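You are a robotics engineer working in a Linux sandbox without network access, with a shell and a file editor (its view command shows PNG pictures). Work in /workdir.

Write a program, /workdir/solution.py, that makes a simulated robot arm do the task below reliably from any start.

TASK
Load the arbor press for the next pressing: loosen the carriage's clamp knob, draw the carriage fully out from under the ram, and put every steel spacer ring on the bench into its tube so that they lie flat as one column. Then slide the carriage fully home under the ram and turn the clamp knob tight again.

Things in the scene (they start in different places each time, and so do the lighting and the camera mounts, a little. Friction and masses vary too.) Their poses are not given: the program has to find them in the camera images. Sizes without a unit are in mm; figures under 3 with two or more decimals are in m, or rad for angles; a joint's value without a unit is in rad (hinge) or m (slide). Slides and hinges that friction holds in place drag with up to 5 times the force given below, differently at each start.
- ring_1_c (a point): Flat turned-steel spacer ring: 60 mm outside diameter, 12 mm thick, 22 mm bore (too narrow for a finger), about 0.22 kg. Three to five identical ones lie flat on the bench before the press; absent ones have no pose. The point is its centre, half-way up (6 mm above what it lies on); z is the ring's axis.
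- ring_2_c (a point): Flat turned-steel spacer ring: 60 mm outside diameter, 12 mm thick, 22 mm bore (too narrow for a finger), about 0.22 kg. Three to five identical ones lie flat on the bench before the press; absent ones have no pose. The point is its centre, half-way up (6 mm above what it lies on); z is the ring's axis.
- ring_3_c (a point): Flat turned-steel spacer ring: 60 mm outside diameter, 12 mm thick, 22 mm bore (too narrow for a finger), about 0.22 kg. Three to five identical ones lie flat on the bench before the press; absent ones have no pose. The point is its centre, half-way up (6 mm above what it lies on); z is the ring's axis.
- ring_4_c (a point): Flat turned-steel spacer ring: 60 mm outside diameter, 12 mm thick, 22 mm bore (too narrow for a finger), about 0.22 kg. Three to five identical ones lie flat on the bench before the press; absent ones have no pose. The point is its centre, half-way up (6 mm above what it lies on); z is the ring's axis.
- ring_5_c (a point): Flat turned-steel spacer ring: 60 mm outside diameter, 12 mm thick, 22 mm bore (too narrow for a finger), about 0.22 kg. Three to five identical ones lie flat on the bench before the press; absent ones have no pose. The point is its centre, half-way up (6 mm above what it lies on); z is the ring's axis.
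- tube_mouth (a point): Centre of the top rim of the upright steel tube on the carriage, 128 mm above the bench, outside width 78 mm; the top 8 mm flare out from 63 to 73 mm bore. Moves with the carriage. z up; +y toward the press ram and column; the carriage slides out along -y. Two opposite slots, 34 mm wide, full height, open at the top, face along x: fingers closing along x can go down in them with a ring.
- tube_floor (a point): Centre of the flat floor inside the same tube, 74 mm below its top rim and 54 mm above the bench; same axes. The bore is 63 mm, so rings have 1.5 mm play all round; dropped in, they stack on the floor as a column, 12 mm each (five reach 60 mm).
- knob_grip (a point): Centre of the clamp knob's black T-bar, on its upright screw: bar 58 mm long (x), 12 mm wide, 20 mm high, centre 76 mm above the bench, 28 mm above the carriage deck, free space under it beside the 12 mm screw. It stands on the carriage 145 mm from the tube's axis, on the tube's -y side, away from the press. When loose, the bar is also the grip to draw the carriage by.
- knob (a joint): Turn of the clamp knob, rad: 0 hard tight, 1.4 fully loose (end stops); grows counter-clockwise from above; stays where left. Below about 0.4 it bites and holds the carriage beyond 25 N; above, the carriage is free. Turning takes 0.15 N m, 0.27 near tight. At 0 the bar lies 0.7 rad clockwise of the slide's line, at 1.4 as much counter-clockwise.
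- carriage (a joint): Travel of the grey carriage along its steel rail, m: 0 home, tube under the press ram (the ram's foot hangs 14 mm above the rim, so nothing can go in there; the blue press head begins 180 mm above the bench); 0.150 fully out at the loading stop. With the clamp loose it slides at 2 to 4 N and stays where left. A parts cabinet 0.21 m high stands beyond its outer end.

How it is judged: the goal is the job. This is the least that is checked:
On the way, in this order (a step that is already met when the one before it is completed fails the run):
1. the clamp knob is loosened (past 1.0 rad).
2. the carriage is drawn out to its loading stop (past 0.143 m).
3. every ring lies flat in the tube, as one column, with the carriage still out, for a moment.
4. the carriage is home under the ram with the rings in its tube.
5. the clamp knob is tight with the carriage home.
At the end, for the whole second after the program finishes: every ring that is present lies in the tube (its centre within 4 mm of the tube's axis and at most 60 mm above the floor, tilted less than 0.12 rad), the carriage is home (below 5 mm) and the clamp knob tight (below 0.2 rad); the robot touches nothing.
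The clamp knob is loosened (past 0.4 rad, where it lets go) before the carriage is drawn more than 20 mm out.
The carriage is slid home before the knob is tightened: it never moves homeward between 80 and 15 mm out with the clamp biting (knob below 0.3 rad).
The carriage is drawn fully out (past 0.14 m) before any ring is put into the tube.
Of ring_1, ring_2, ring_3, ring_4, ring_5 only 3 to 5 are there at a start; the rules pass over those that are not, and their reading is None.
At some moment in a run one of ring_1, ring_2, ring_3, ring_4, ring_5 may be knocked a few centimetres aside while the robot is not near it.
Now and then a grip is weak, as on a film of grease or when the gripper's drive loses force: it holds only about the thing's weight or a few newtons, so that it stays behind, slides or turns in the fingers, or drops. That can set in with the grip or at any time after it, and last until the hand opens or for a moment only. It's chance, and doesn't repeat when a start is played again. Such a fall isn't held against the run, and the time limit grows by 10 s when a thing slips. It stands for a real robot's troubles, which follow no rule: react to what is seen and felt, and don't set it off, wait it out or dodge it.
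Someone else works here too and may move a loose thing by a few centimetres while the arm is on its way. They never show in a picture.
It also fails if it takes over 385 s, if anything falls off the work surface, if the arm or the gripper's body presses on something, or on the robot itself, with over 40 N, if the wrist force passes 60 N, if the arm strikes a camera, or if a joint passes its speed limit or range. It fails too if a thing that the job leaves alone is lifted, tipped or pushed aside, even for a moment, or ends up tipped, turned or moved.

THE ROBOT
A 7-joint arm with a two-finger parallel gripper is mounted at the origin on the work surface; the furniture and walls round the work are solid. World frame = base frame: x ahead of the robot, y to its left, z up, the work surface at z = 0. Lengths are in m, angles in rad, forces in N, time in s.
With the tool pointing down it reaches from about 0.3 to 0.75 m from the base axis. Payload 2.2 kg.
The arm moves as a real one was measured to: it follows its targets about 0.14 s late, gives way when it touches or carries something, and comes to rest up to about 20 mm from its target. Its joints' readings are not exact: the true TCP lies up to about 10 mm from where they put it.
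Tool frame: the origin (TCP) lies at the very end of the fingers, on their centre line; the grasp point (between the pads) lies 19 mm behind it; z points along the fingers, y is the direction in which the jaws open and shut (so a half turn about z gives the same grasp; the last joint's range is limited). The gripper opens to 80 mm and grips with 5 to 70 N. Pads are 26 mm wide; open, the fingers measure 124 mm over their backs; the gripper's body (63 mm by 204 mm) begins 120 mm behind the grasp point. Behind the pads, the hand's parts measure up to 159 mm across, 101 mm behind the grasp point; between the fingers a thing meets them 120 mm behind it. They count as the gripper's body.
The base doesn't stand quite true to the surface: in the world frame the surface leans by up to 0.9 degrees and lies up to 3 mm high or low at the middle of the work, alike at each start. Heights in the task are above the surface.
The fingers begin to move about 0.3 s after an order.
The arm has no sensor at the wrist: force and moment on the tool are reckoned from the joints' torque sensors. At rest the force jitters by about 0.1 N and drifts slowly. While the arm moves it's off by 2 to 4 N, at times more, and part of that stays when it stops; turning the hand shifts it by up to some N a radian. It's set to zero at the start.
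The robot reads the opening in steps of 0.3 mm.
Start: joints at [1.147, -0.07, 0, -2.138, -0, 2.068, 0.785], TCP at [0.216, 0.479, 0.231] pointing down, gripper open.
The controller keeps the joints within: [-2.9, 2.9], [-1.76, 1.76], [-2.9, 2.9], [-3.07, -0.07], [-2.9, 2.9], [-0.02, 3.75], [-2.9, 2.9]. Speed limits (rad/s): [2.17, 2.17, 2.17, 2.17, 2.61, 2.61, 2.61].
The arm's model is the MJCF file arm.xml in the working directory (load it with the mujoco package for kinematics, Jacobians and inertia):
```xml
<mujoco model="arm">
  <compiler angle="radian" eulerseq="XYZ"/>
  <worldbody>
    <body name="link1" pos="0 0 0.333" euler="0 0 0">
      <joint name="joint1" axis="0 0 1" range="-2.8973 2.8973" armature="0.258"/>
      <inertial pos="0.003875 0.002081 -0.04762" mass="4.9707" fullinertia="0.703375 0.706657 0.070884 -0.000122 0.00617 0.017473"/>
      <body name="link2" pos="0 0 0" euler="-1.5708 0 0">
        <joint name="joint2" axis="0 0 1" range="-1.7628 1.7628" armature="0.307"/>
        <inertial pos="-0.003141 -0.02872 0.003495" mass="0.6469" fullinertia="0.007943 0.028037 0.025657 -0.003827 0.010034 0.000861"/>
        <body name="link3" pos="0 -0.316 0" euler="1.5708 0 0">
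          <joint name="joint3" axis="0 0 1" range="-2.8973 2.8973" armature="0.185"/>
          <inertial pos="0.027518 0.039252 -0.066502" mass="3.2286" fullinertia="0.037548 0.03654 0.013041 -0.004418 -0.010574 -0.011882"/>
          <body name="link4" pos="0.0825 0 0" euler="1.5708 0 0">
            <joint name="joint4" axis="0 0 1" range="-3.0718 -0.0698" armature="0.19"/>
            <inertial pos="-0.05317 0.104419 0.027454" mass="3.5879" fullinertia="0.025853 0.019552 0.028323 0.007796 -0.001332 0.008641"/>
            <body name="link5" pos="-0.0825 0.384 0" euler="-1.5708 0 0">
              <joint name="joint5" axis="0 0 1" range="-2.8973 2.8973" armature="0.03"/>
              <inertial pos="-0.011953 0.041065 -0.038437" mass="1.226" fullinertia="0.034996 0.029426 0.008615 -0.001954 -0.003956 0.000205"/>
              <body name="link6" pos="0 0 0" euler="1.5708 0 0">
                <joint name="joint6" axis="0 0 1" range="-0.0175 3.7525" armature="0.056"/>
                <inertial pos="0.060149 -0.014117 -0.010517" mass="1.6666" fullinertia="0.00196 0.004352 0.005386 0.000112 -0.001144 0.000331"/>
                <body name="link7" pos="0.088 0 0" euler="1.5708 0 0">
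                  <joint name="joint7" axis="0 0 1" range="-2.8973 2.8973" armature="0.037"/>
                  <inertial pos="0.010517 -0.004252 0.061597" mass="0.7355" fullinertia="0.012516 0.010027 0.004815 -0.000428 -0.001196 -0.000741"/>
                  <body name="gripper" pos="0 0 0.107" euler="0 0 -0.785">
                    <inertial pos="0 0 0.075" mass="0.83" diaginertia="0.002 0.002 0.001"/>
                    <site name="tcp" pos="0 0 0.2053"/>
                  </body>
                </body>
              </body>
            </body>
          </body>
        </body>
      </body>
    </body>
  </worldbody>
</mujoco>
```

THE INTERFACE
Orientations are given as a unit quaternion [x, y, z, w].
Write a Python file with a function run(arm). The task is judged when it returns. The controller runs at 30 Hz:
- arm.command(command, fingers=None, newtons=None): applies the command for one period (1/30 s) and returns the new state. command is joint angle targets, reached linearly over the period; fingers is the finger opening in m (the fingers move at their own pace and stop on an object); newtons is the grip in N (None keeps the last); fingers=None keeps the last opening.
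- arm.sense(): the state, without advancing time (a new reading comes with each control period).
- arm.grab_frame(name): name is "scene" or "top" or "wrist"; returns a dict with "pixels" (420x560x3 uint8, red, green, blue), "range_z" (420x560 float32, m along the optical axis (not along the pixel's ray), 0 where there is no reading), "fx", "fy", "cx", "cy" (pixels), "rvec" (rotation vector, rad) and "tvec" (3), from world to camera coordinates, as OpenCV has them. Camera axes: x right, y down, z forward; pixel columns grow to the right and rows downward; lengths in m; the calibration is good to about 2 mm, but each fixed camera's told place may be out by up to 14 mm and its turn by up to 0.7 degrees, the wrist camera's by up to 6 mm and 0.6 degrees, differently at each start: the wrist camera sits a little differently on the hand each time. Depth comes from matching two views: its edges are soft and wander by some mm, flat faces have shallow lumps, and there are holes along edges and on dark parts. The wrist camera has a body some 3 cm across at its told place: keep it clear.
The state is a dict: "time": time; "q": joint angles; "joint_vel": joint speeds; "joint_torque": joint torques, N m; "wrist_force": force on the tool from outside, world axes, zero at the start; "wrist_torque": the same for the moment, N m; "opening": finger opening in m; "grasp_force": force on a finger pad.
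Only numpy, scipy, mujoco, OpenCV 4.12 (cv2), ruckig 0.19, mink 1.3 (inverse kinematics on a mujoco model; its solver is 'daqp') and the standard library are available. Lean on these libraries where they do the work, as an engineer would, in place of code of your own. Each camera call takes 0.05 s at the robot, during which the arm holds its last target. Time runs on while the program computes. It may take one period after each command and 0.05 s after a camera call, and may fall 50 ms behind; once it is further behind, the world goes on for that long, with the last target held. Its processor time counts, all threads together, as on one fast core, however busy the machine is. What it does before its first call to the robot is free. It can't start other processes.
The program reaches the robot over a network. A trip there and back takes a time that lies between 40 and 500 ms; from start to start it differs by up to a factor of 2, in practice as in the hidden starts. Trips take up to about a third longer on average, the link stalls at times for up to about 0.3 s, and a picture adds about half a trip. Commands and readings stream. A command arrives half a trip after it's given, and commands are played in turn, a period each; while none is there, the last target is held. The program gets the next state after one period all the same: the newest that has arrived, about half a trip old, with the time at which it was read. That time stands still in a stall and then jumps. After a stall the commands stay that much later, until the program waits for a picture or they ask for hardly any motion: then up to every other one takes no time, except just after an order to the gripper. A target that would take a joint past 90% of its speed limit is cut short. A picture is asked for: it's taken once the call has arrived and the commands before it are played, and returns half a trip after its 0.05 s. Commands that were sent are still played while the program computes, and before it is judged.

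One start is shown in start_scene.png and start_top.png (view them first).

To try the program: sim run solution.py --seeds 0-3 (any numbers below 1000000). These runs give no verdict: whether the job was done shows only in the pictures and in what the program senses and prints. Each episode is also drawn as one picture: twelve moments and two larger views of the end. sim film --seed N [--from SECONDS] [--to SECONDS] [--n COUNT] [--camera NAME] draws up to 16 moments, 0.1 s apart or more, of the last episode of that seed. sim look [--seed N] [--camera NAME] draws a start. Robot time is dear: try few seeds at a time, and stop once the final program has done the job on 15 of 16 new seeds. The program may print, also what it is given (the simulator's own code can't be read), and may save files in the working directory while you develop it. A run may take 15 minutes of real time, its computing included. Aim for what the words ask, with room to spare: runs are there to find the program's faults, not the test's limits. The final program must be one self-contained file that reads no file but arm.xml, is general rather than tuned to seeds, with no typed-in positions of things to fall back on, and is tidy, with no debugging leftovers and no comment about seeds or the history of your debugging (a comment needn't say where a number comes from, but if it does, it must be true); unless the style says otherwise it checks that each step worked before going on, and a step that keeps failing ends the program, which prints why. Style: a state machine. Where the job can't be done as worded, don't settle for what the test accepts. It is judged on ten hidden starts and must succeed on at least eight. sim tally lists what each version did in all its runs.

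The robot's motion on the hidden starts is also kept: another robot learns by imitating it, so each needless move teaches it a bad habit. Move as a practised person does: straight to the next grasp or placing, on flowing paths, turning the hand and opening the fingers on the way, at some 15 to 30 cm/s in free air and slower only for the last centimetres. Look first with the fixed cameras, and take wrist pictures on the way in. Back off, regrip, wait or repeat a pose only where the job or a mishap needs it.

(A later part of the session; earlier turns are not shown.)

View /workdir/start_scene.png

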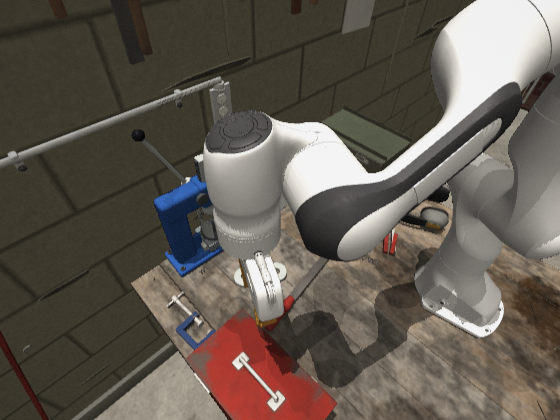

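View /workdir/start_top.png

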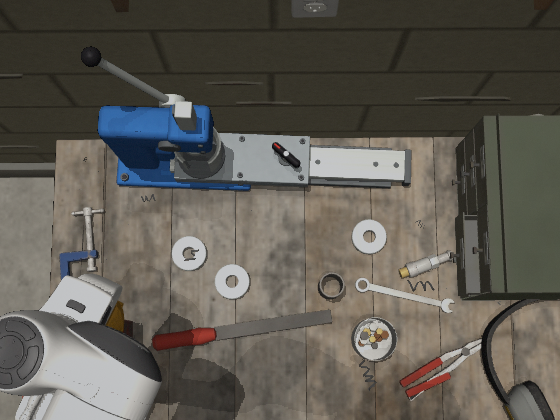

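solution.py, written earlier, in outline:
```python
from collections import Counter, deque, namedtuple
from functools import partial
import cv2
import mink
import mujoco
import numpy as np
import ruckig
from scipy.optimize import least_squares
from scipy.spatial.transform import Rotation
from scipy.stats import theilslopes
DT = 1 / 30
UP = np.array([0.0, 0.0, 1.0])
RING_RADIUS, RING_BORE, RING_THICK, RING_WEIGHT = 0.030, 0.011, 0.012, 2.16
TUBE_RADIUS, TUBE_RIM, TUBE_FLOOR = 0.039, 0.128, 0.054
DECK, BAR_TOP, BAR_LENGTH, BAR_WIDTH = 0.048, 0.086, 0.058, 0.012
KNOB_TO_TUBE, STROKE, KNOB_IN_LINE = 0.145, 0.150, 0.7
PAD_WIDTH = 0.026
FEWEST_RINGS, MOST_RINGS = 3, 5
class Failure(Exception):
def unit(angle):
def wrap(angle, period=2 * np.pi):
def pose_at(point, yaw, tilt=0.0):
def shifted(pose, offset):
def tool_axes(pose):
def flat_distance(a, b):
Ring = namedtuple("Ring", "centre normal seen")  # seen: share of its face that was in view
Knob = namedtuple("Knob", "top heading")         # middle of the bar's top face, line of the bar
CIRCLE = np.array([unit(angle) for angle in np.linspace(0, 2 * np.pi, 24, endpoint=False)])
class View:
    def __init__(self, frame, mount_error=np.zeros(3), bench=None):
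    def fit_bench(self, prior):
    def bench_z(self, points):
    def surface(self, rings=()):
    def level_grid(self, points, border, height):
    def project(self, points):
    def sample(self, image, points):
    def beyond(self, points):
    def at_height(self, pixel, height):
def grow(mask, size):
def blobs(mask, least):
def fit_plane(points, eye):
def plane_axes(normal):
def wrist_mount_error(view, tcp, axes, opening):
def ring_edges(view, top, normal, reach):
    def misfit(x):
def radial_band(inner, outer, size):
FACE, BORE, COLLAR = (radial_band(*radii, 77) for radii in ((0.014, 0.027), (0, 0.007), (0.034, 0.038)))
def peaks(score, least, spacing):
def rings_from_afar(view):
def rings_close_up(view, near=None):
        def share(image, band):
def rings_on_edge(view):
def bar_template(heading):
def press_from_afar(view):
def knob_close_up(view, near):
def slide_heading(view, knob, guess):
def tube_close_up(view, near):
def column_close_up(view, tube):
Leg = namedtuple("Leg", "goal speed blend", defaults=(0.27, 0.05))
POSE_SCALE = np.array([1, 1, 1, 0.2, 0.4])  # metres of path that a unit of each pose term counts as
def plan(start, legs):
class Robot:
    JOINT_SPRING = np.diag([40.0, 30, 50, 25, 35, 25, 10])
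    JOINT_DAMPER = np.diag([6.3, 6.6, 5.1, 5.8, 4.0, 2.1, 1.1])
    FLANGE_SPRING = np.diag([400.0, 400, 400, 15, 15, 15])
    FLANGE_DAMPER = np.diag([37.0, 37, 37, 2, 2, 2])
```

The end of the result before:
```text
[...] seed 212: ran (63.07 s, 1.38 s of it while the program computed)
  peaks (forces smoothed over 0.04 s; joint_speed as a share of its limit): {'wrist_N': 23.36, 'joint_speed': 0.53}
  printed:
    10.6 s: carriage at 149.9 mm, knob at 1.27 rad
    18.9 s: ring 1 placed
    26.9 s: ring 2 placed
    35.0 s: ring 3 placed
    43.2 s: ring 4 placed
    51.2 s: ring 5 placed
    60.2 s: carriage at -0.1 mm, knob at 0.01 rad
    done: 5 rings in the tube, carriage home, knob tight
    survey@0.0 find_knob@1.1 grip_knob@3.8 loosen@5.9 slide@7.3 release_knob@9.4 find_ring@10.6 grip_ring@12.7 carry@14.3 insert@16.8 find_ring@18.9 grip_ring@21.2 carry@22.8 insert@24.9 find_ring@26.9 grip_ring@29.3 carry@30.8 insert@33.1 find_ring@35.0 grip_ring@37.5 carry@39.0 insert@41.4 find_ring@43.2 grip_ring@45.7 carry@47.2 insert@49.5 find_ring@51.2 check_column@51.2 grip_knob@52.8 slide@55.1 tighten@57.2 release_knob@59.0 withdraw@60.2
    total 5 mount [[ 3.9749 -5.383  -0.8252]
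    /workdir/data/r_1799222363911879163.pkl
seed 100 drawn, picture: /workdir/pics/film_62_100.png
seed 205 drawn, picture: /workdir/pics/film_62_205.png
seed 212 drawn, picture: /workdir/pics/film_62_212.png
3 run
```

```bash
cd /workdir && cat > t9.py <<'EOF'
import pickle,glob,numpy as np,cv2
from solution import *
o=[];seen=set()
for f in sorted(glob.glob('data/r_*'))[4:]:
    d=pickle.load(open(f,'rb'));key=int(d['fr'][0][0]['pixels'].mean()*2)
    if key in seen: continue
    seen.add(key);s=''
    for x in d['fr']:
        if x[4] in('find_knob','release_knob','check_column'):
            v=View(x[0],np.median(x[6] or [np.zeros(3)],axis=0));k=knob_close_up(v,fk0:=v.origin)
            if k is None: s+=' NONE';continue
            sc=v.project(k.top)[0].astype(int);st=v.project(k.top+.02*unit(k.heading))[0].astype(int);ar=v.project(k.top-.02*unit(k.heading))[0].astype(int)
            s+=f" | red{tuple(int(a) for a in v.hsv[st[1],st[0]])} sc{int(v.hsv[sc[1],sc[0],1])},{int(v.grey[sc[1],sc[0]])}/{int(v.grey[ar[1],ar[0]])}"
    print(f[-10:-4],s)
EOF
python t9.py
```

```text
369714  | red(1, 219, 155) sc12,236/32 | red(1, 228, 234) sc22,205/22 | red(1, 240, 240) sc18,222/25 | red(0, 227, 155) sc11,237/31
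248225  | red(2, 207, 245) sc7,239/27 | red(1, 230, 187) sc20,147/15 | red(2, 229, 248) sc6,239/32 | red(1, 218, 245) sc10,231/12
439904  | red(2, 184, 254) sc21,161/23 | red(1, 218, 213) sc24,92/12 | red(1, 243, 127) sc13,230/35 | red(1, 216, 228) sc21,153/11
541314  | red(2, 177, 251) sc9,237/43 | red(1, 198, 250) sc19,139/28 | red(1, 213, 180) sc21,135/50 | red(1, 197, 250) sc10,229/29
235753  | red(1, 207, 238) sc25,210/25 | red(1, 211, 243) sc26,211/29 | red(2, 210, 255) sc4,252/39 | red(1, 215, 246) sc25,214/22
594719  | red(1, 182, 251) sc6,235/50 | red(0, 192, 159) sc16,139/34 | red(1, 201, 249) sc6,240/51 | red(1, 190, 251) sc7,231/38
101463  | red(1, 229, 168) sc21,130/17 | red(1, 230, 170) sc17,131/17 | red(1, 225, 153) sc21,127/14 | red(1, 229, 169) sc19,130/14
491142  | red(1, 226, 245) sc5,247/30 | red(1, 229, 242) sc10,235/16 | red(1, 238, 222) sc9,238/28 | red(1, 228, 245) sc8,240/28 | red(1, 226, 244) sc10,236/17 | red(1, 232, 246) sc9,239/32 | red(1, 226, 249) sc7,243/32
018905  | red(0, 195, 174) sc11,158/32 | red(1, 212, 221) sc17,132/28 | red(1, 203, 156) sc5,248/47 | red(1, 210, 231) sc4,247/46 | red(0, 201, 157) sc4,248/51 | red(1, 206, 152) sc5,246/47 | red(1, 212, 202) sc11,160/27
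583242  | red(1, 200, 148) sc17,127/39 | red(0, 201, 166) sc21,128/29 | red(1, 207, 253) sc11,231/49 | red(1, 204, 253) sc11,232/51 | red(1, 207, 253) sc10,234/52 | red(1, 207, 253) sc11,233/48 | red(1, 205, 253) sc11,232/52 | red(1, 206, 253) sc11,233/52 | red(1, 212, 168) sc23,127/33
261456  | red(1, 197, 231) sc20,174/47 | red(1, 214, 185) sc16,156/40 | red(2, 189, 249) sc6,246/59 | red(2, 187, 251) sc4,248/58 | red(2, 190, 251) sc5,249/62 | red(2, 188, 251) sc4,248/57 | red(2, 186, 251) sc4,249/56 | red(1, 203, 232) sc17,171/42
061559  | red(2, 200, 254) sc9,250/34 | red(2, 200, 255) sc36,149/18 | red(1, 237, 198) sc18,240/36 | red(1, 234, 198) sc20,240/37 | red(1, 238, 197) sc20,239/34 | red(2, 212, 254) sc17,242/31
417071  | red(1, 234, 230) sc18,201/30 | red(1, 233, 228) sc16,195/11 | red(1, 240, 227) sc18,192/22 | red(1, 226, 168) sc18,138/25
879163  | red(1, 224, 158) sc18,110/46 | red(0, 223, 150) sc23,96/42 | red(2, 212, 255) sc14,235/36 | red(1, 221, 170) sc26,112/51
965406  | red(2, 183, 253) sc9,249/54 | red(2, 210, 245) sc34,215/28 | red(1, 199, 132) sc42,102/38 | red(1, 208, 243) sc34,208/44
```

```bash
cd /workdir && md5sum solution.py; sim run solution.py --seeds 300-307 2>&1 | grep -v 'placed' | sed 's/(forces smoothed.*limit)//'
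```

```text
de691d9ad25bb38f61075713f190597a  solution.py
seed 300: ran (64.16 s, 1.27 s of it while the program computed)
  peaks : {'wrist_N': 23.81, 'joint_speed': 0.56}; upsets: ['ring_1 was moved 15 mm at 2.9 s']
  printed:
    10.5 s: carriage at 150.6 mm, knob at 1.27 rad
    61.2 s: carriage at -0.1 mm, knob at -0.00 rad
    done: 5 rings in the tube, carriage home, knob tight
seed 301: ran (59.93 s, 1.44 s of it while the program computed)
  peaks : {'wrist_N': 21.68, 'joint_speed': 0.51}; upsets: ['ring_1 was moved 23 mm at 1.8 s']
  printed:
    10.4 s: carriage at 150.9 mm, knob at 1.27 rad
    57.2 s: carriage at 0.6 mm, knob at 0.00 rad
    done: 5 rings in the tube, carriage home, knob tight
seed 302: ran (64.09 s, 1.33 s of it while the program computed)
  peaks : {'wrist_N': 20.03, 'joint_speed': 0.53}; upsets: ['ring_1 was moved 35 mm at 2.4 s']
  printed:
    10.6 s: carriage at 150.4 mm, knob at 1.26 rad
    61.1 s: carriage at -0.0 mm, knob at 0.00 rad
    done: 5 rings in the tube, carriage home, knob tight
seed 303: ran (58.69 s, 1.34 s of it while the program computed)
  peaks : {'wrist_N': 23.65, 'joint_speed': 0.55}; upsets: ['ring_4 knocked at 57.0 s']
  printed:
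    9.7 s: carriage at 151.5 mm, knob at 1.26 rad
    55.9 s: carriage at 0.9 mm, knob at 0.00 rad
    done: 5 rings in the tube, carriage home, knob tight
seed 304: ran (65.09 s, 1.31 s of it while the program computed)
  peaks : {'wrist_N': 19.39, 'joint_speed': 0.55}
  printed:
    11.0 s: carriage at 150.9 mm, knob at 1.28 rad
    62.2 s: carriage at 0.4 mm, knob at 0.00 rad
    done: 5 rings in the tube, carriage home, knob tight
seed 305: ran (62.32 s, 1.29 s of it while the program computed)
  peaks : {'wrist_N': 15.95, 'joint_speed': 0.54}; upsets: ['ring_1 was moved 32 mm at 2.3 s', 'ring_2 knocked at 27.8 s']
  printed:
    10.0 s: carriage at 150.7 mm, knob at 1.28 rad
    59.5 s: carriage at 0.2 mm, knob at -0.00 rad
    done: 5 rings in the tube, carriage home, knob tight
seed 306: ran (64.1 s, 1.39 s of it while the program computed)
  peaks : {'wrist_N': 22.29, 'joint_speed': 0.51}; upsets: ['ring_1 was moved 31 mm at 2.3 s']
  printed:
    11.1 s: carriage at 151.0 mm, knob at 1.27 rad
    61.2 s: carriage at 0.3 mm, knob at 0.00 rad
    done: 5 rings in the tube, carriage home, knob tight
seed 307: ran (56.3 s, 1.25 s of it while the program computed)
  peaks : {'wrist_N': 18.13, 'joint_speed': 0.52}
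  printed:
    11.0 s: carriage at 150.9 mm, knob at 1.27 rad
    53.4 s: carriage at 0.6 mm, knob at 0.01 rad
    done: 4 rings in the tube, carriage home, knob tight
seed 300 drawn, picture: /workdir/pics/film_70_300.png
seed 301 drawn, picture: /workdir/pics/film_70_301.png
seed 302 drawn, picture: /workdir/pics/film_70_302.png
seed 303 drawn, picture: /workdir/pics/film_70_303.png
seed 304 drawn, picture: /workdir/pics/film_70_304.png
seed 305 drawn, picture: /workdir/pics/film_70_305.png
seed 306 drawn, picture: /workdir/pics/film_70_306.png
seed 307 drawn, picture: /workdir/pics/film_70_307.png
8 run
```

```bash
cd /workdir && sim run solution.py --seeds 308-315 2>&1 | grep -v 'placed' | sed 's/(forces smoothed.*limit)//'; cat > t10.py <<'EOF'
import cv2,glob,numpy as np
for k,seeds in enumerate((range(300,308),range(308,316))):
    o=[]
    for s in seeds:
        im=cv2.imread(sorted(glob.glob(f'pics/film_*_{s}.png'))[-1]);x=cv2.resize(im[675:],None,fx=.8,fy=.8,interpolation=cv2.INTER_AREA);cv2.putText(x,str(s),(10,50),0,1,(0,255,255),2);o.append(x)
    cv2.imwrite(f'e{k}.png',np.vstack([np.hstack(o[i:i+2]) for i in range(0,8,2)]))
EOF
python t10.py
```

View /workdir/e0.png

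View /workdir/e1.png

```text
seed 308: ran (60.9 s, 1.45 s of it while the program computed)
  peaks : {'wrist_N': 21.14, 'joint_speed': 0.54}; upsets: ['ring_1 was moved 21 mm at 2.1 s', 'ring_2 knocked at 59.4 s']
  printed:
    10.3 s: carriage at 151.1 mm, knob at 1.27 rad
    58.1 s: carriage at 1.0 mm, knob at 0.00 rad
    done: 5 rings in the tube, carriage home, knob tight
seed 309: ran (59.97 s, 1.32 s of it while the program computed)
  peaks : {'wrist_N': 22.68, 'joint_speed': 0.51}; upsets: ['ring_1 knocked at 42.1 s']
  printed:
    10.0 s: carriage at 150.4 mm, knob at 1.27 rad
    57.2 s: carriage at 0.2 mm, knob at 0.00 rad
    done: 5 rings in the tube, carriage home, knob tight
seed 310: ran (53.35 s, 1.26 s of it while the program computed)
  peaks : {'wrist_N': 18.71, 'joint_speed': 0.55}
  printed:
    10.3 s: carriage at 150.2 mm, knob at 1.27 rad
    50.6 s: carriage at 0.2 mm, knob at 0.00 rad
    done: 4 rings in the tube, carriage home, knob tight
seed 311: ran (45.25 s, 1.07 s of it while the program computed)
  peaks : {'wrist_N': 21.94, 'joint_speed': 0.53}; upsets: ['ring_2 knocked at 43.7 s']
  printed:
    10.0 s: carriage at 151.8 mm, knob at 1.26 rad
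    42.5 s: carriage at 1.4 mm, knob at -0.01 rad
    done: 3 rings in the tube, carriage home, knob tight
seed 312: ran (72.98 s, 1.72 s of it while the program computed)
  peaks : {'wrist_N': 19.79, 'joint_speed': 0.55}; upsets: ['ring_1 was moved 31 mm at 2.7 s', 'ring_2 knocked at 34.8 s']
  printed:
    10.3 s: carriage at 151.2 mm, knob at 1.27 rad
    39.4 s: the tube was not under the ring
    70.0 s: carriage at 0.4 mm, knob at -0.01 rad
    done: 5 rings in the tube, carriage home, knob tight
seed 313: ran (66.66 s, 1.33 s of it while the program computed)
  peaks : {'wrist_N': 21.09, 'joint_speed': 0.55}; upsets: ['ring_1 was moved 16 mm at 2.6 s', 'ring_5 knocked at 65.0 s']
  printed:
    10.9 s: carriage at 150.8 mm, knob at 1.29 rad
    41.1 s: a ring could not be carried safely
    63.7 s: carriage at 0.4 mm, knob at -0.00 rad
    done: 4 rings in the tube, carriage home, knob tight
seed 314: ran (55.2 s, 1.2 s of it while the program computed)
  peaks : {'wrist_N': 19.17, 'joint_speed': 0.54}; upsets: ['ring_1 was moved 18 mm at 2.0 s', 'ring_4 knocked at 36.3 s']
  printed:
    10.5 s: carriage at 151.2 mm, knob at 1.27 rad
    52.3 s: carriage at 0.7 mm, knob at 0.01 rad
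    done: 4 rings in the tube, carriage home, knob tight
seed 315: ran (65.62 s, 1.32 s of it while the program computed)
  peaks : {'wrist_N': 23.25, 'joint_speed': 0.53}; upsets: ['ring_3 knocked at 63.9 s']
  printed:
    10.7 s: carriage at 150.7 mm, knob at 1.27 rad
    62.7 s: carriage at 0.4 mm, knob at 0.00 rad
    done: 5 rings in the tube, carriage home, knob tight
seed 308 drawn, picture: /workdir/pics/film_78_308.png
seed 309 drawn, picture: /workdir/pics/film_78_309.png
seed 310 drawn, picture: /workdir/pics/film_78_310.png
seed 311 drawn, picture: /workdir/pics/film_78_311.png
seed 312 drawn, picture: /workdir/pics/film_78_312.png
seed 313 drawn, picture: /workdir/pics/film_78_313.png
seed 314 drawn, picture: /workdir/pics/film_78_314.png
seed 315 drawn, picture: /workdir/pics/film_78_315.png
8 run
```

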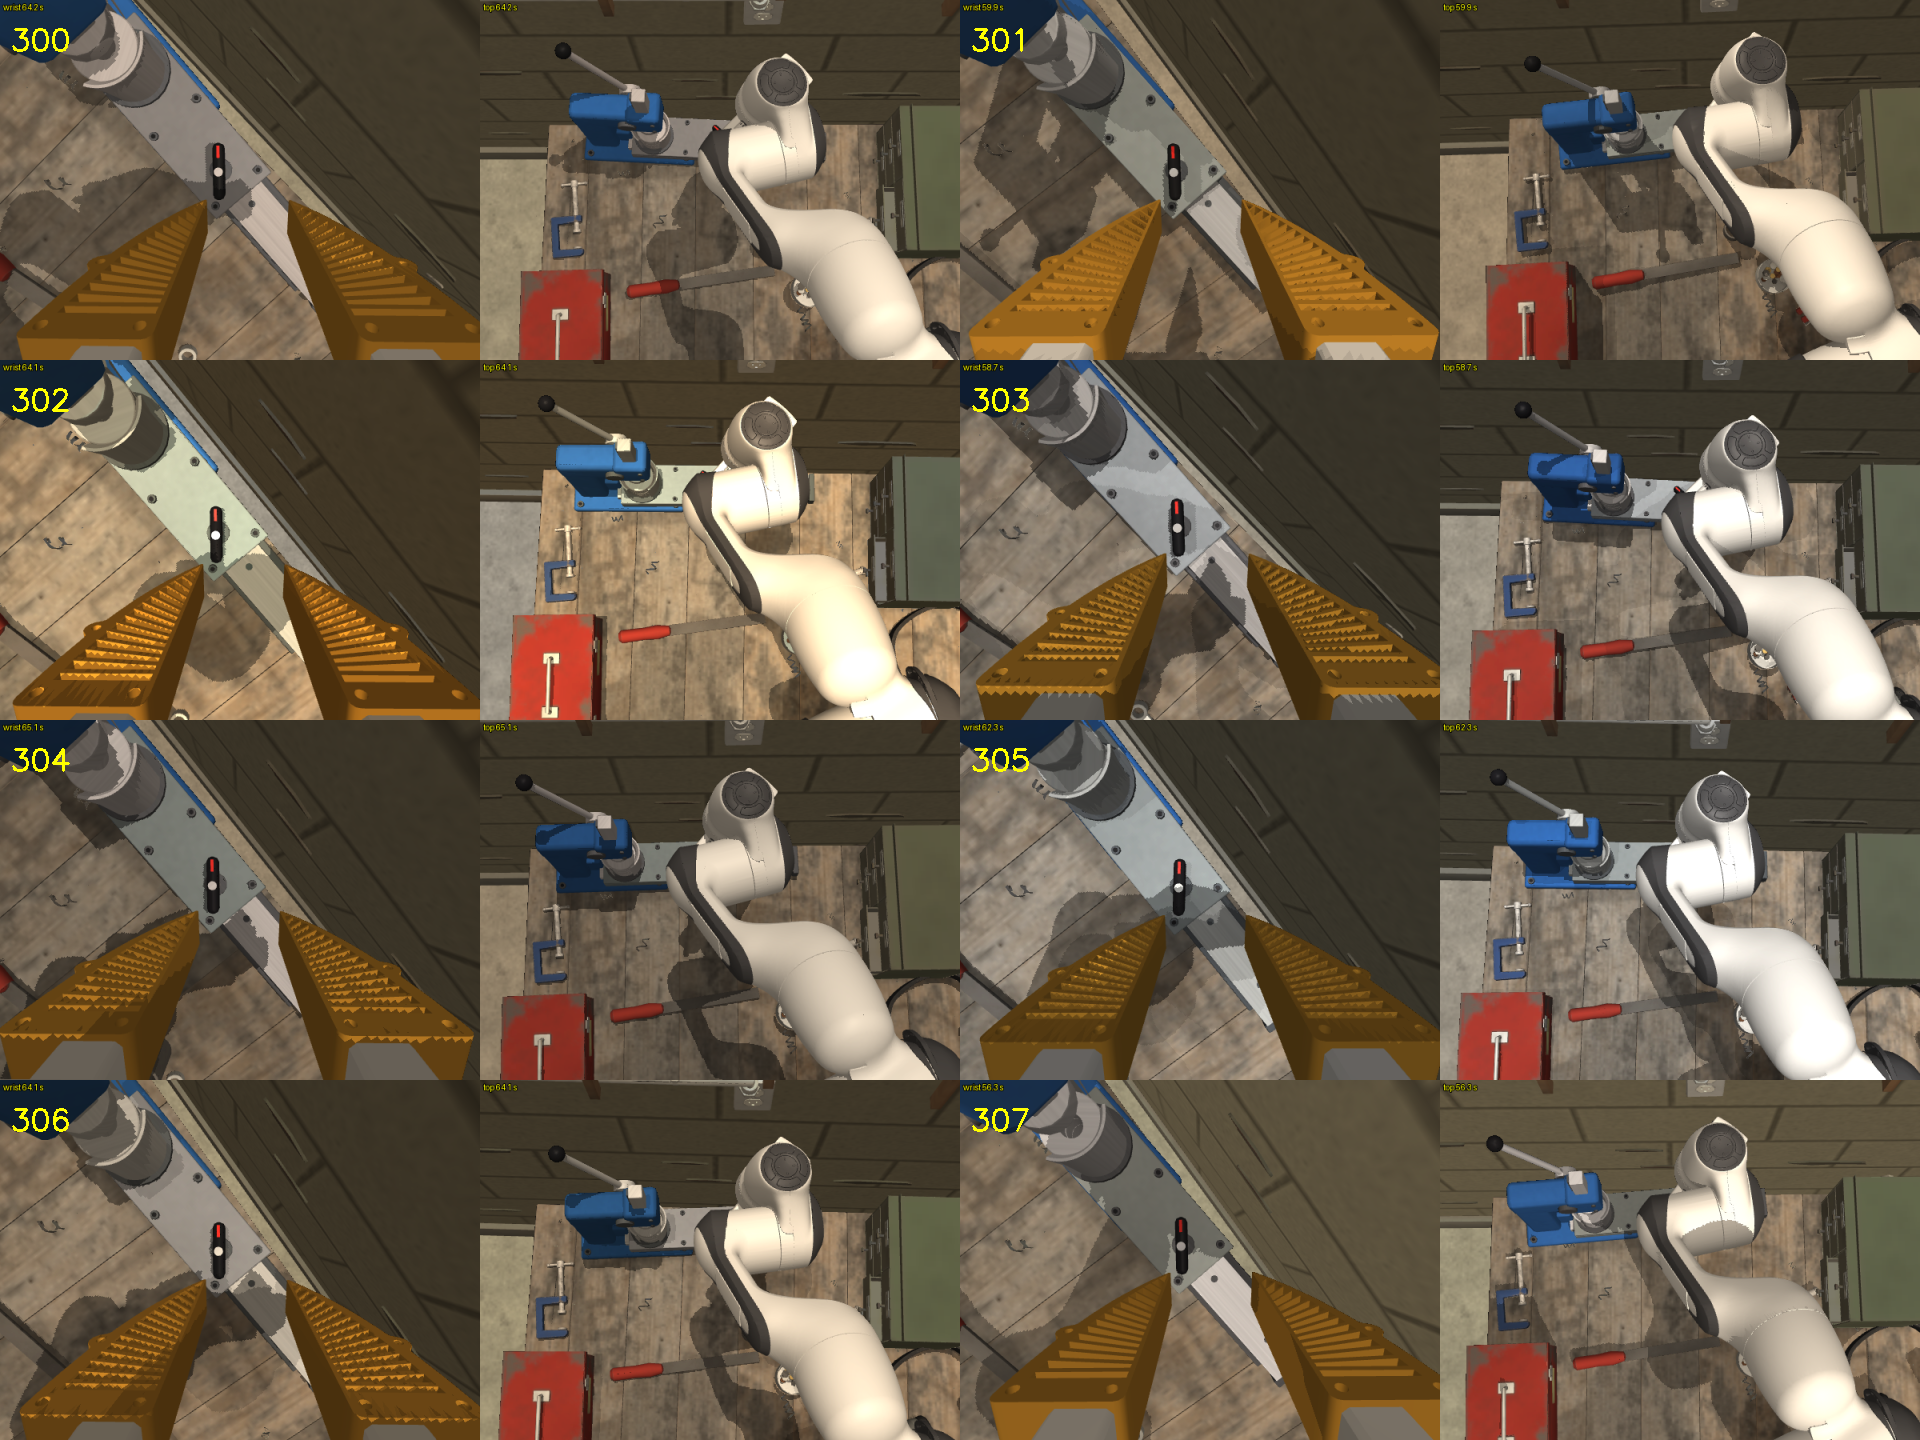

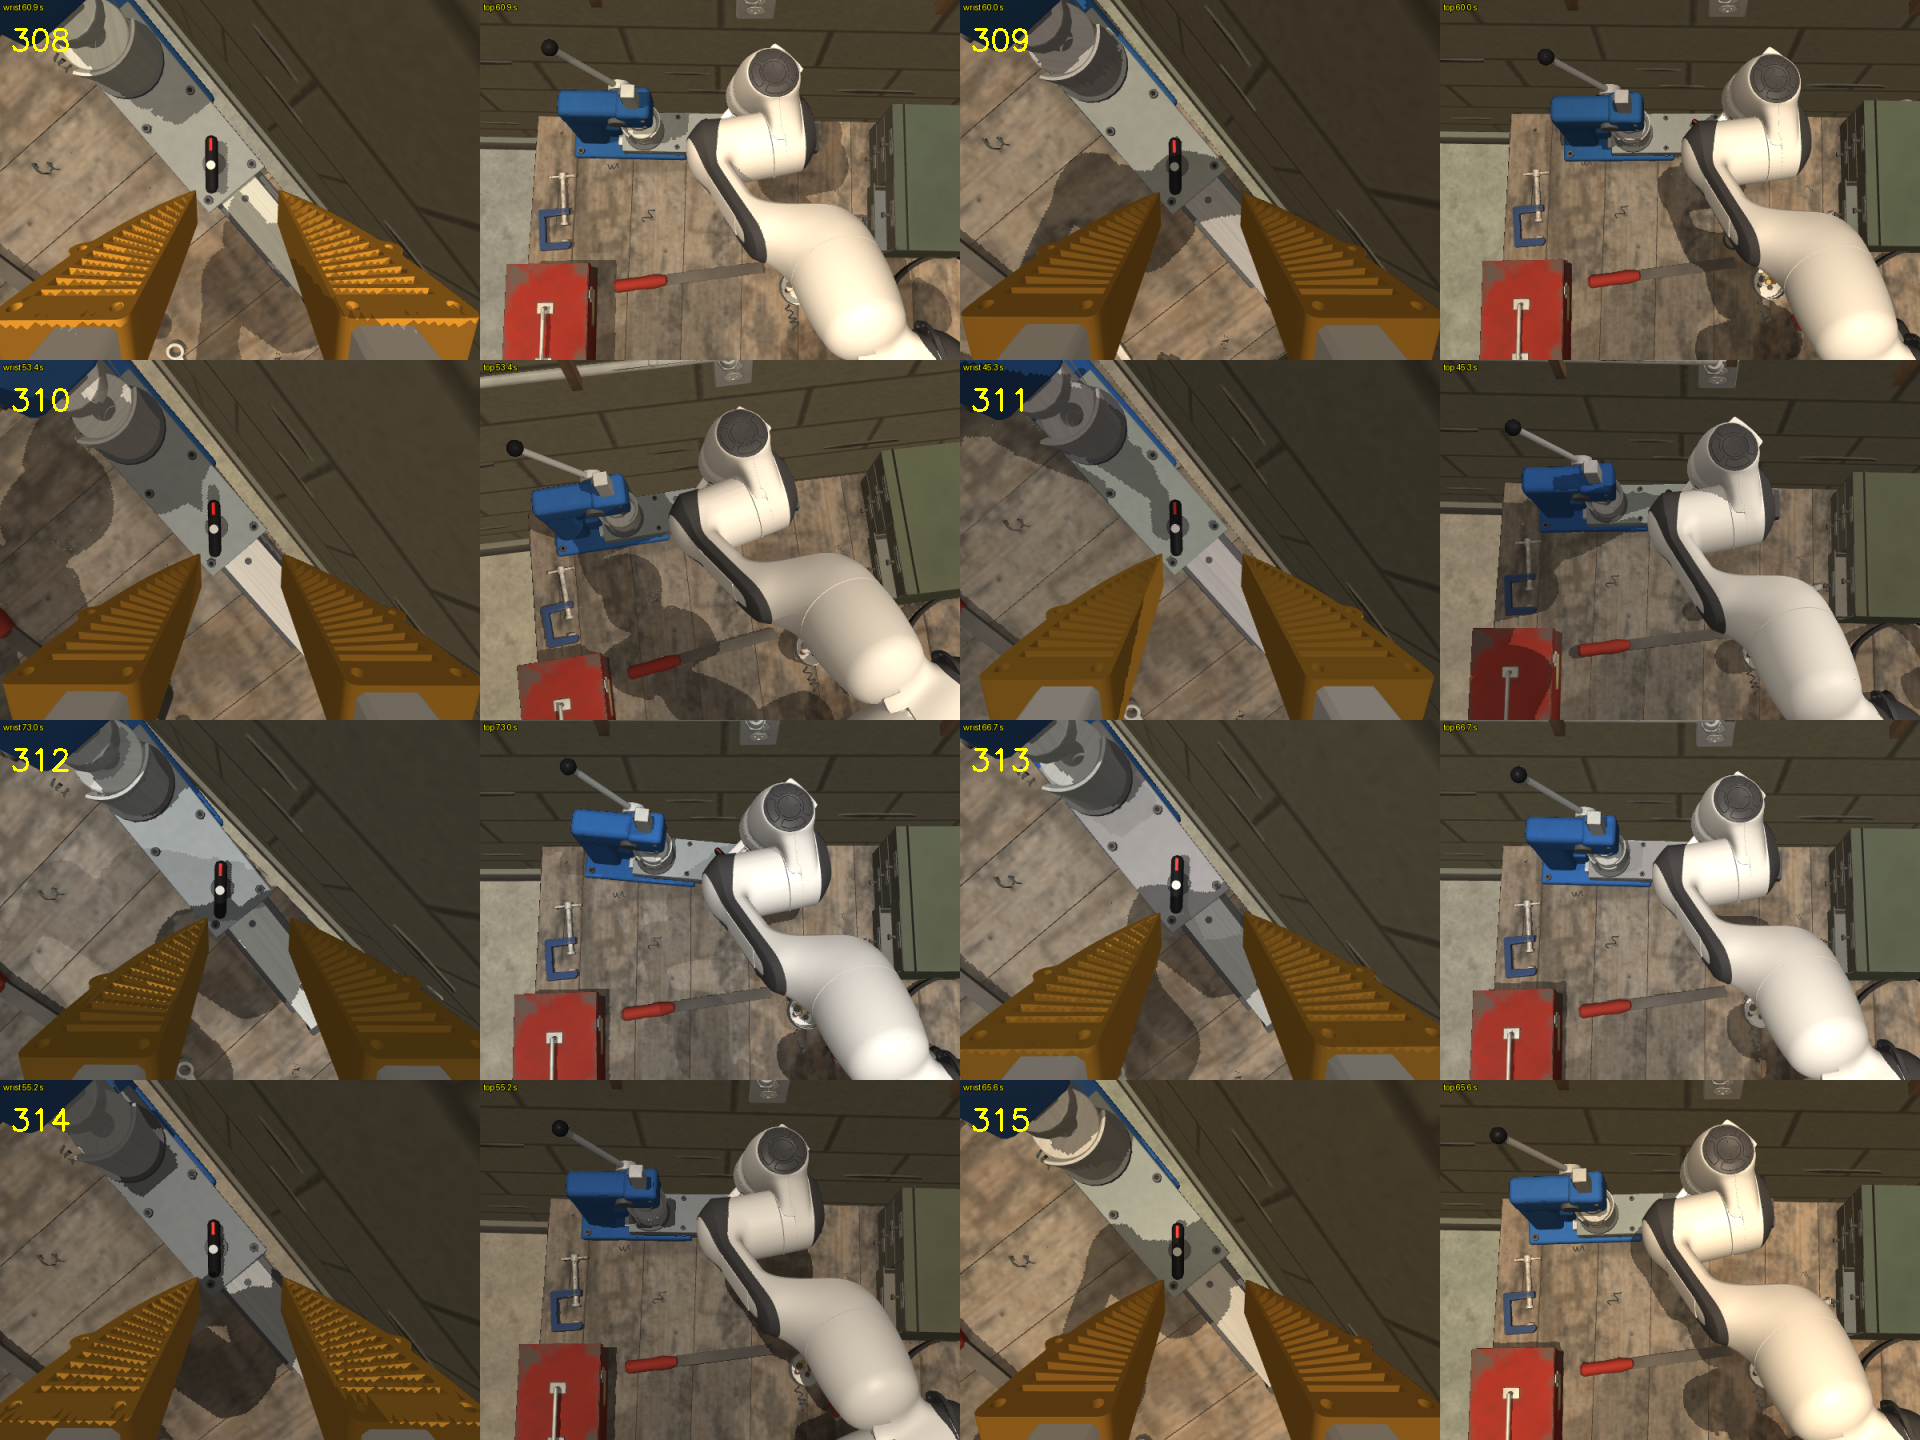

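```bash
cd /workdir && sim film --seed 312 --from 35.5 --to 48 --n 16 --camera wrist; sim film --seed 313 --from 38.5 --to 46 --n 16 --camera wrist; cat > t11.py <<'EOF'
import cv2,glob,numpy as np
o=[]
for s in range(300,316):
    im=cv2.imread([f for f in glob.glob(f'pics/film_7[08]_{s}.png')][0]);a=im[60:215,410:570];b=im[510:665,1010:1170]
    x=cv2.resize(np.hstack([a,b]),None,fx=1.5,fy=1.5,interpolation=cv2.INTER_CUBIC);cv2.putText(x,str(s),(4,20),0,.6,(0,255,255),2);o.append(x)
cv2.imwrite('m.png',np.vstack([np.hstack(o[i:i+4]) for i in range(0,16,4)]))
EOF
python t11.py; ls -t pics | head -3
```

View /workdir/m.png

```text
picture: /workdir/pics/part_1_312.png
picture: /workdir/pics/part_2_313.png
part_2_313.png
part_1_312.png
film_78_315.png
```

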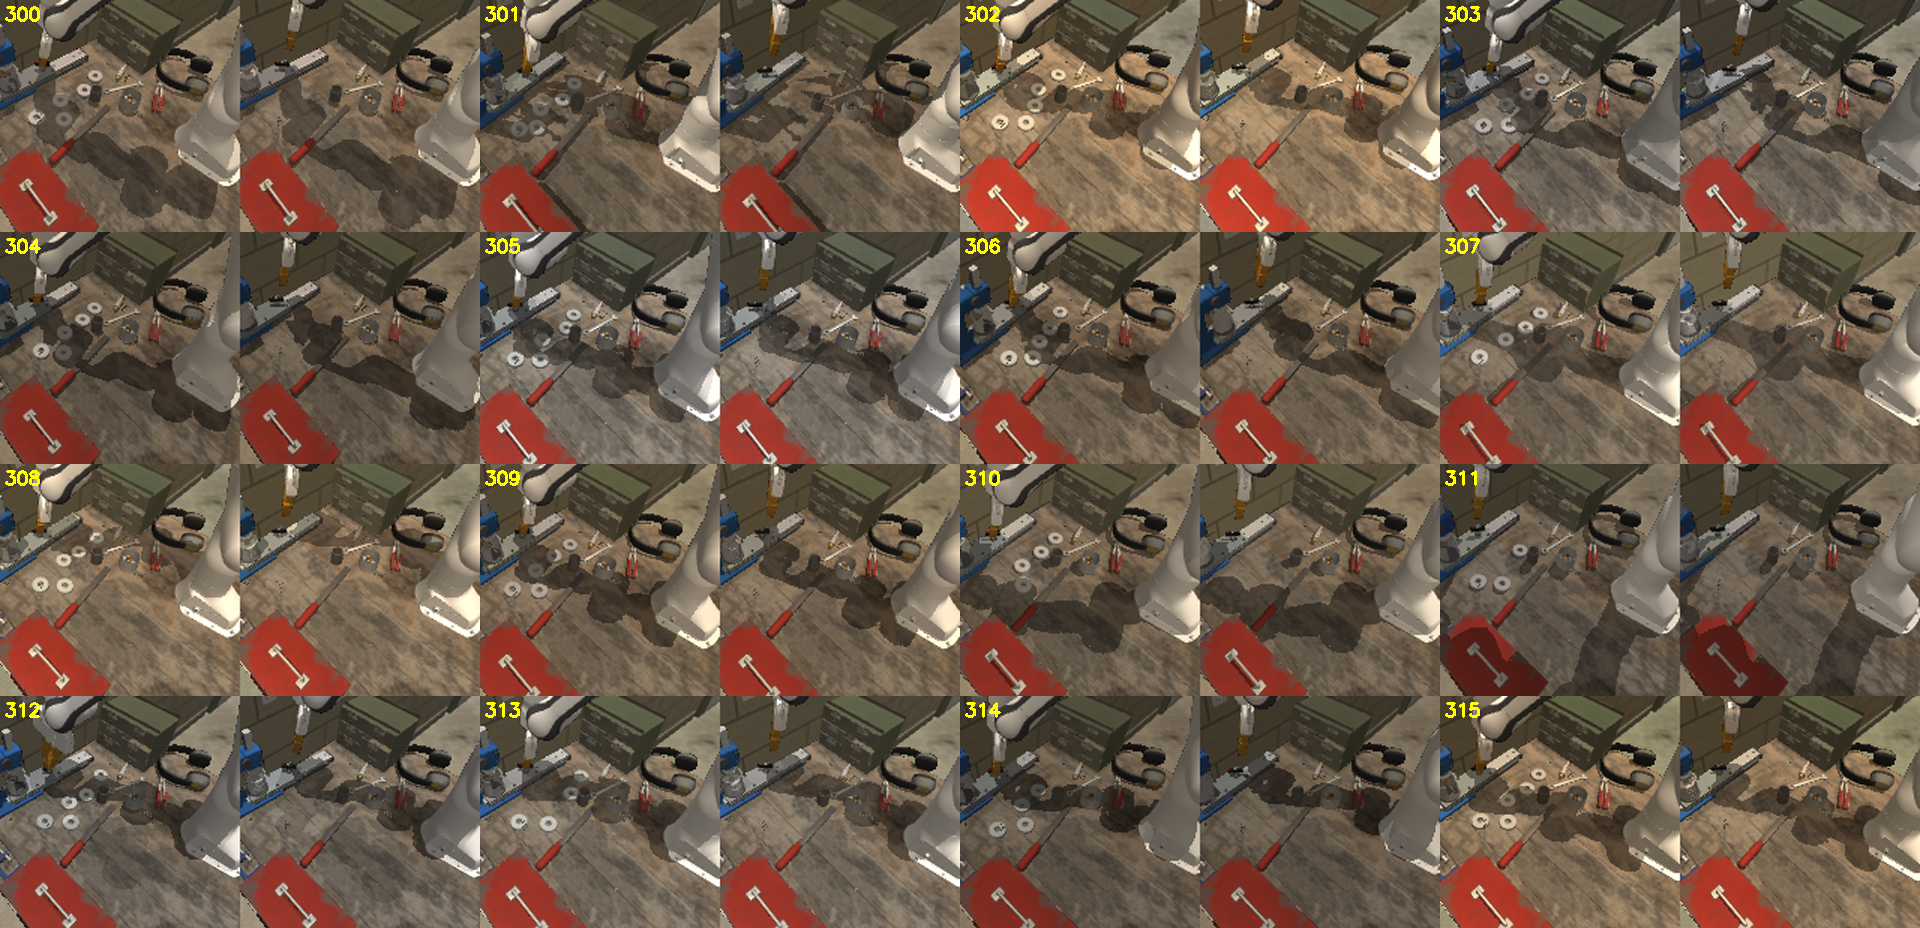

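View /workdir/pics/part_1_312.png

View /workdir/pics/part_2_313.png

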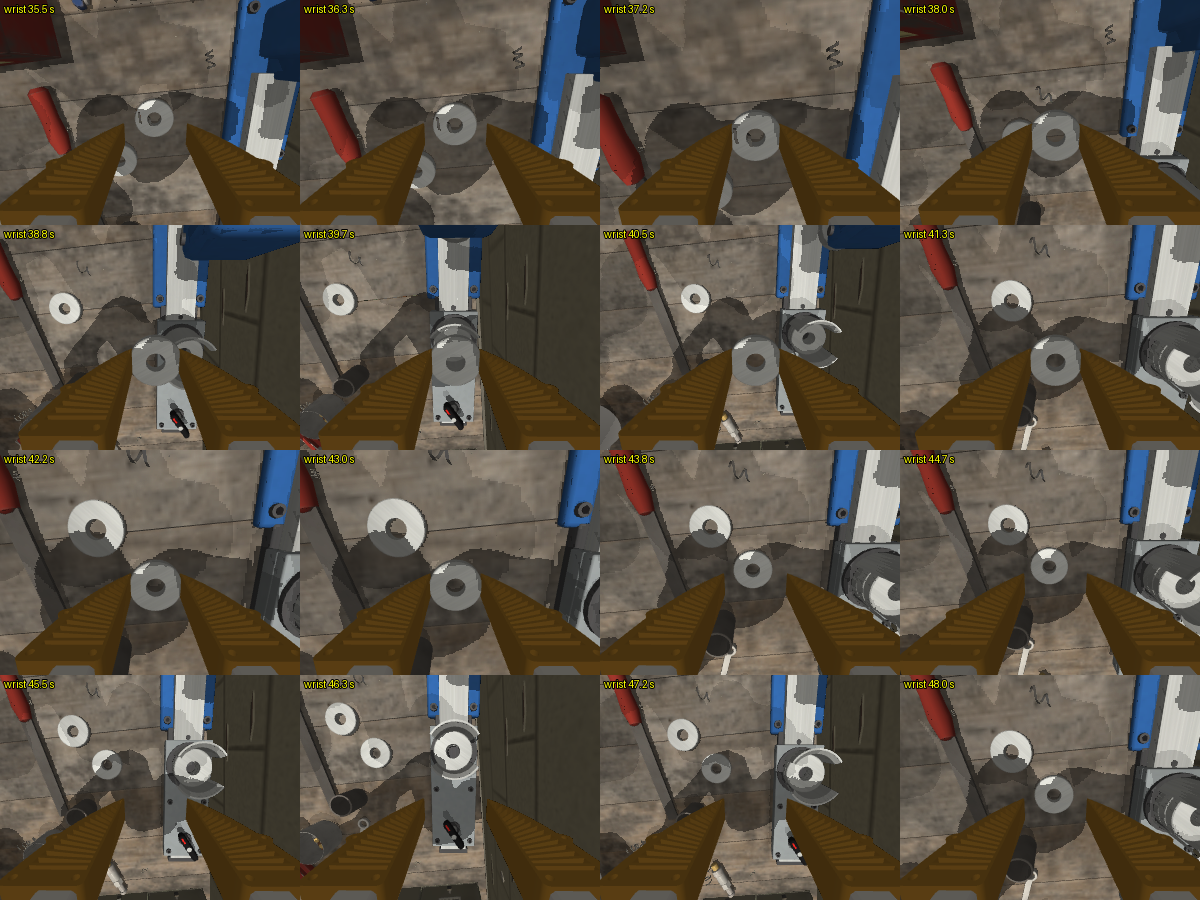

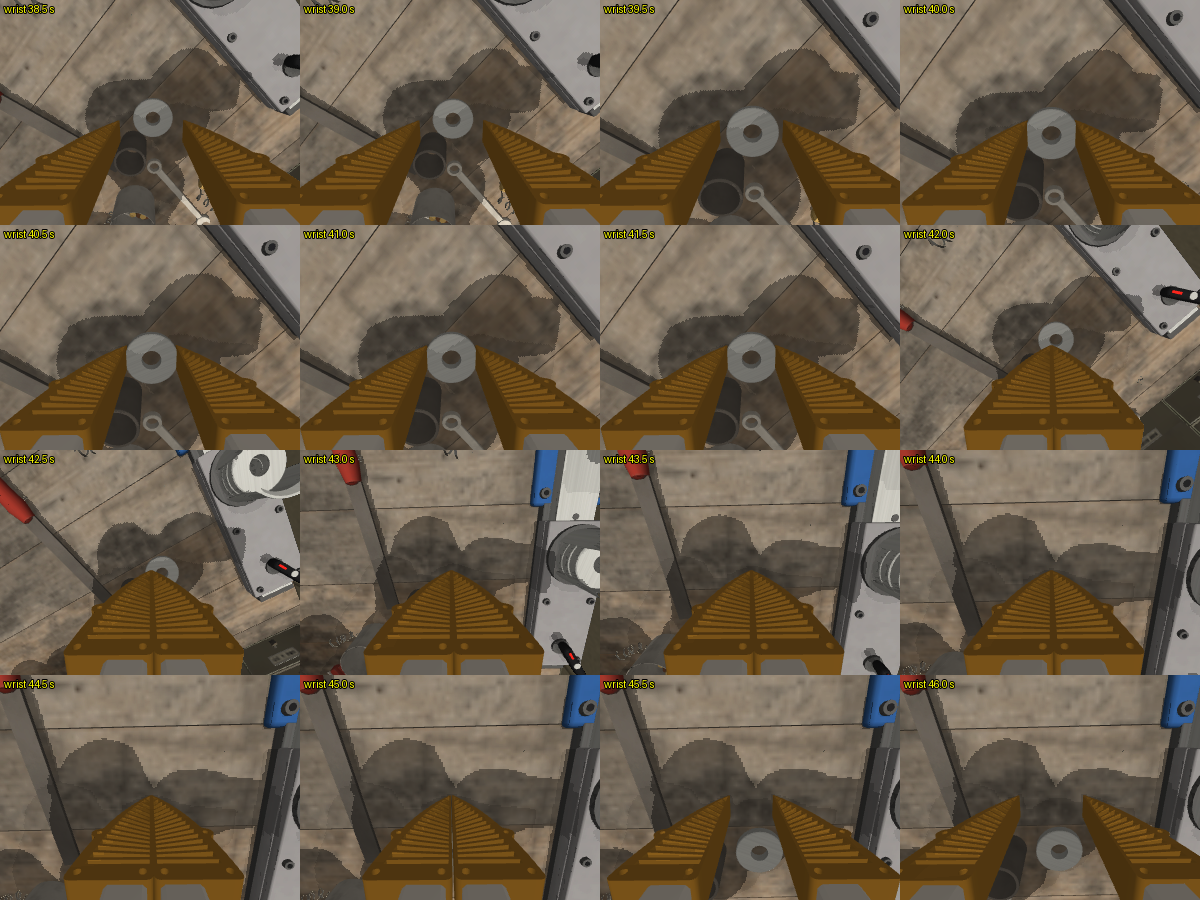

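```bash
cd /workdir && cat > t12.py <<'EOF'
import pickle,glob,numpy as np,cv2
from solution import *
R=[];o=[]
for f in sorted(glob.glob('data/r_*'))[4:]:
    d=pickle.load(open(f,'rb'))
    for x in d['fr']:
        if x[4]=='carry':
            view=View(x[0],np.median(x[6],axis=0),np.zeros(3));near=x[5]
            level = cv2.erode((view.valid & (abs(view.points[..., 2] - near[2]) < 0.005)).astype(np.uint8), None)
            arcs = blobs((level > 0) & (flat_distance(view.points, near) < 0.1), 20)
            m=max(arcs,key=np.sum);rim=view.points[m].astype(float)
            fit = least_squares(lambda c: flat_distance(rim, c) - .0365, near[:2],loss="soft_l1", f_scale=0.001, x_scale=0.001)
            R.append([m.sum(),len(arcs),np.std(fit.fun)*1e3,*((fit.x-near[:2])*1e3),np.median(rim[:,2]-near[2])*1e3])
            im=view.rgb[...,::-1].copy();im[level>0,0]=255;im[m,1]=255;h=cv2.applyColorMap(np.clip((view.points[...,2]-near[2]+.03)/.07*255,0,255).astype('u1'),cv2.COLORMAP_TURBO);h[~view.valid]=0;o.append(np.hstack([im[130:330,200:380],h[130:330,200:380]]))
R=np.array(R);np.set_printoptions(precision=2,suppress=True);print(len(R));print(np.percentile(R,[0,5,50,95,100],axis=0))
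i=list(np.argsort(R[:,0])[:5])+list(np.argsort(-np.hypot(R[:,3],R[:,4]))[:5])+list(np.argsort(-R[:,2])[:5]);print(R[i])
cv2.imwrite('m.png',np.vstack([np.hstack([o[k] for k in i[j:j+5]]) for j in (0,5,10)]))
EOF
python t12.py
```

View /workdir/m.png

```text
103
[[201.     1.     0.71  -2.58  -0.75  -2.52]
 [259.     1.     0.74  -2.14  -0.38  -1.99]
 [343.     1.     0.85  -0.9    0.11  -1.32]
 [448.7    2.     1.02   0.32   1.12  -0.76]
 [472.     3.     1.08   2.75  25.88  -0.55]]
[[201.     2.     0.72   0.46   0.49  -1.89]
 [214.     3.     0.81  -0.95   0.62  -1.49]
 [216.     2.     0.73  -1.6    1.17  -2.17]
 [250.     2.     0.71  -0.94   0.92  -1.86]
 [253.     2.     0.78  -1.84   1.    -1.99]
 [464.     2.     1.     2.75  25.88  -1.31]
 [472.     2.     1.01   2.49  25.88  -1.33]
 [333.     1.     0.94  -2.58  -0.19  -1.15]
 [306.     2.     0.86  -2.41  -0.56  -1.2 ]
 [309.     1.     0.86  -2.34  -0.67  -1.37]
 [456.     1.     1.08  -0.33  -0.09  -0.59]
 [428.     1.     1.06  -0.58   0.62  -1.07]
 [454.     1.     1.04  -0.07  -0.02  -0.68]
 [396.     2.     1.02  -1.88   0.49  -2.52]
 [449.     1.     1.02  -1.18   0.25  -0.55]]
```

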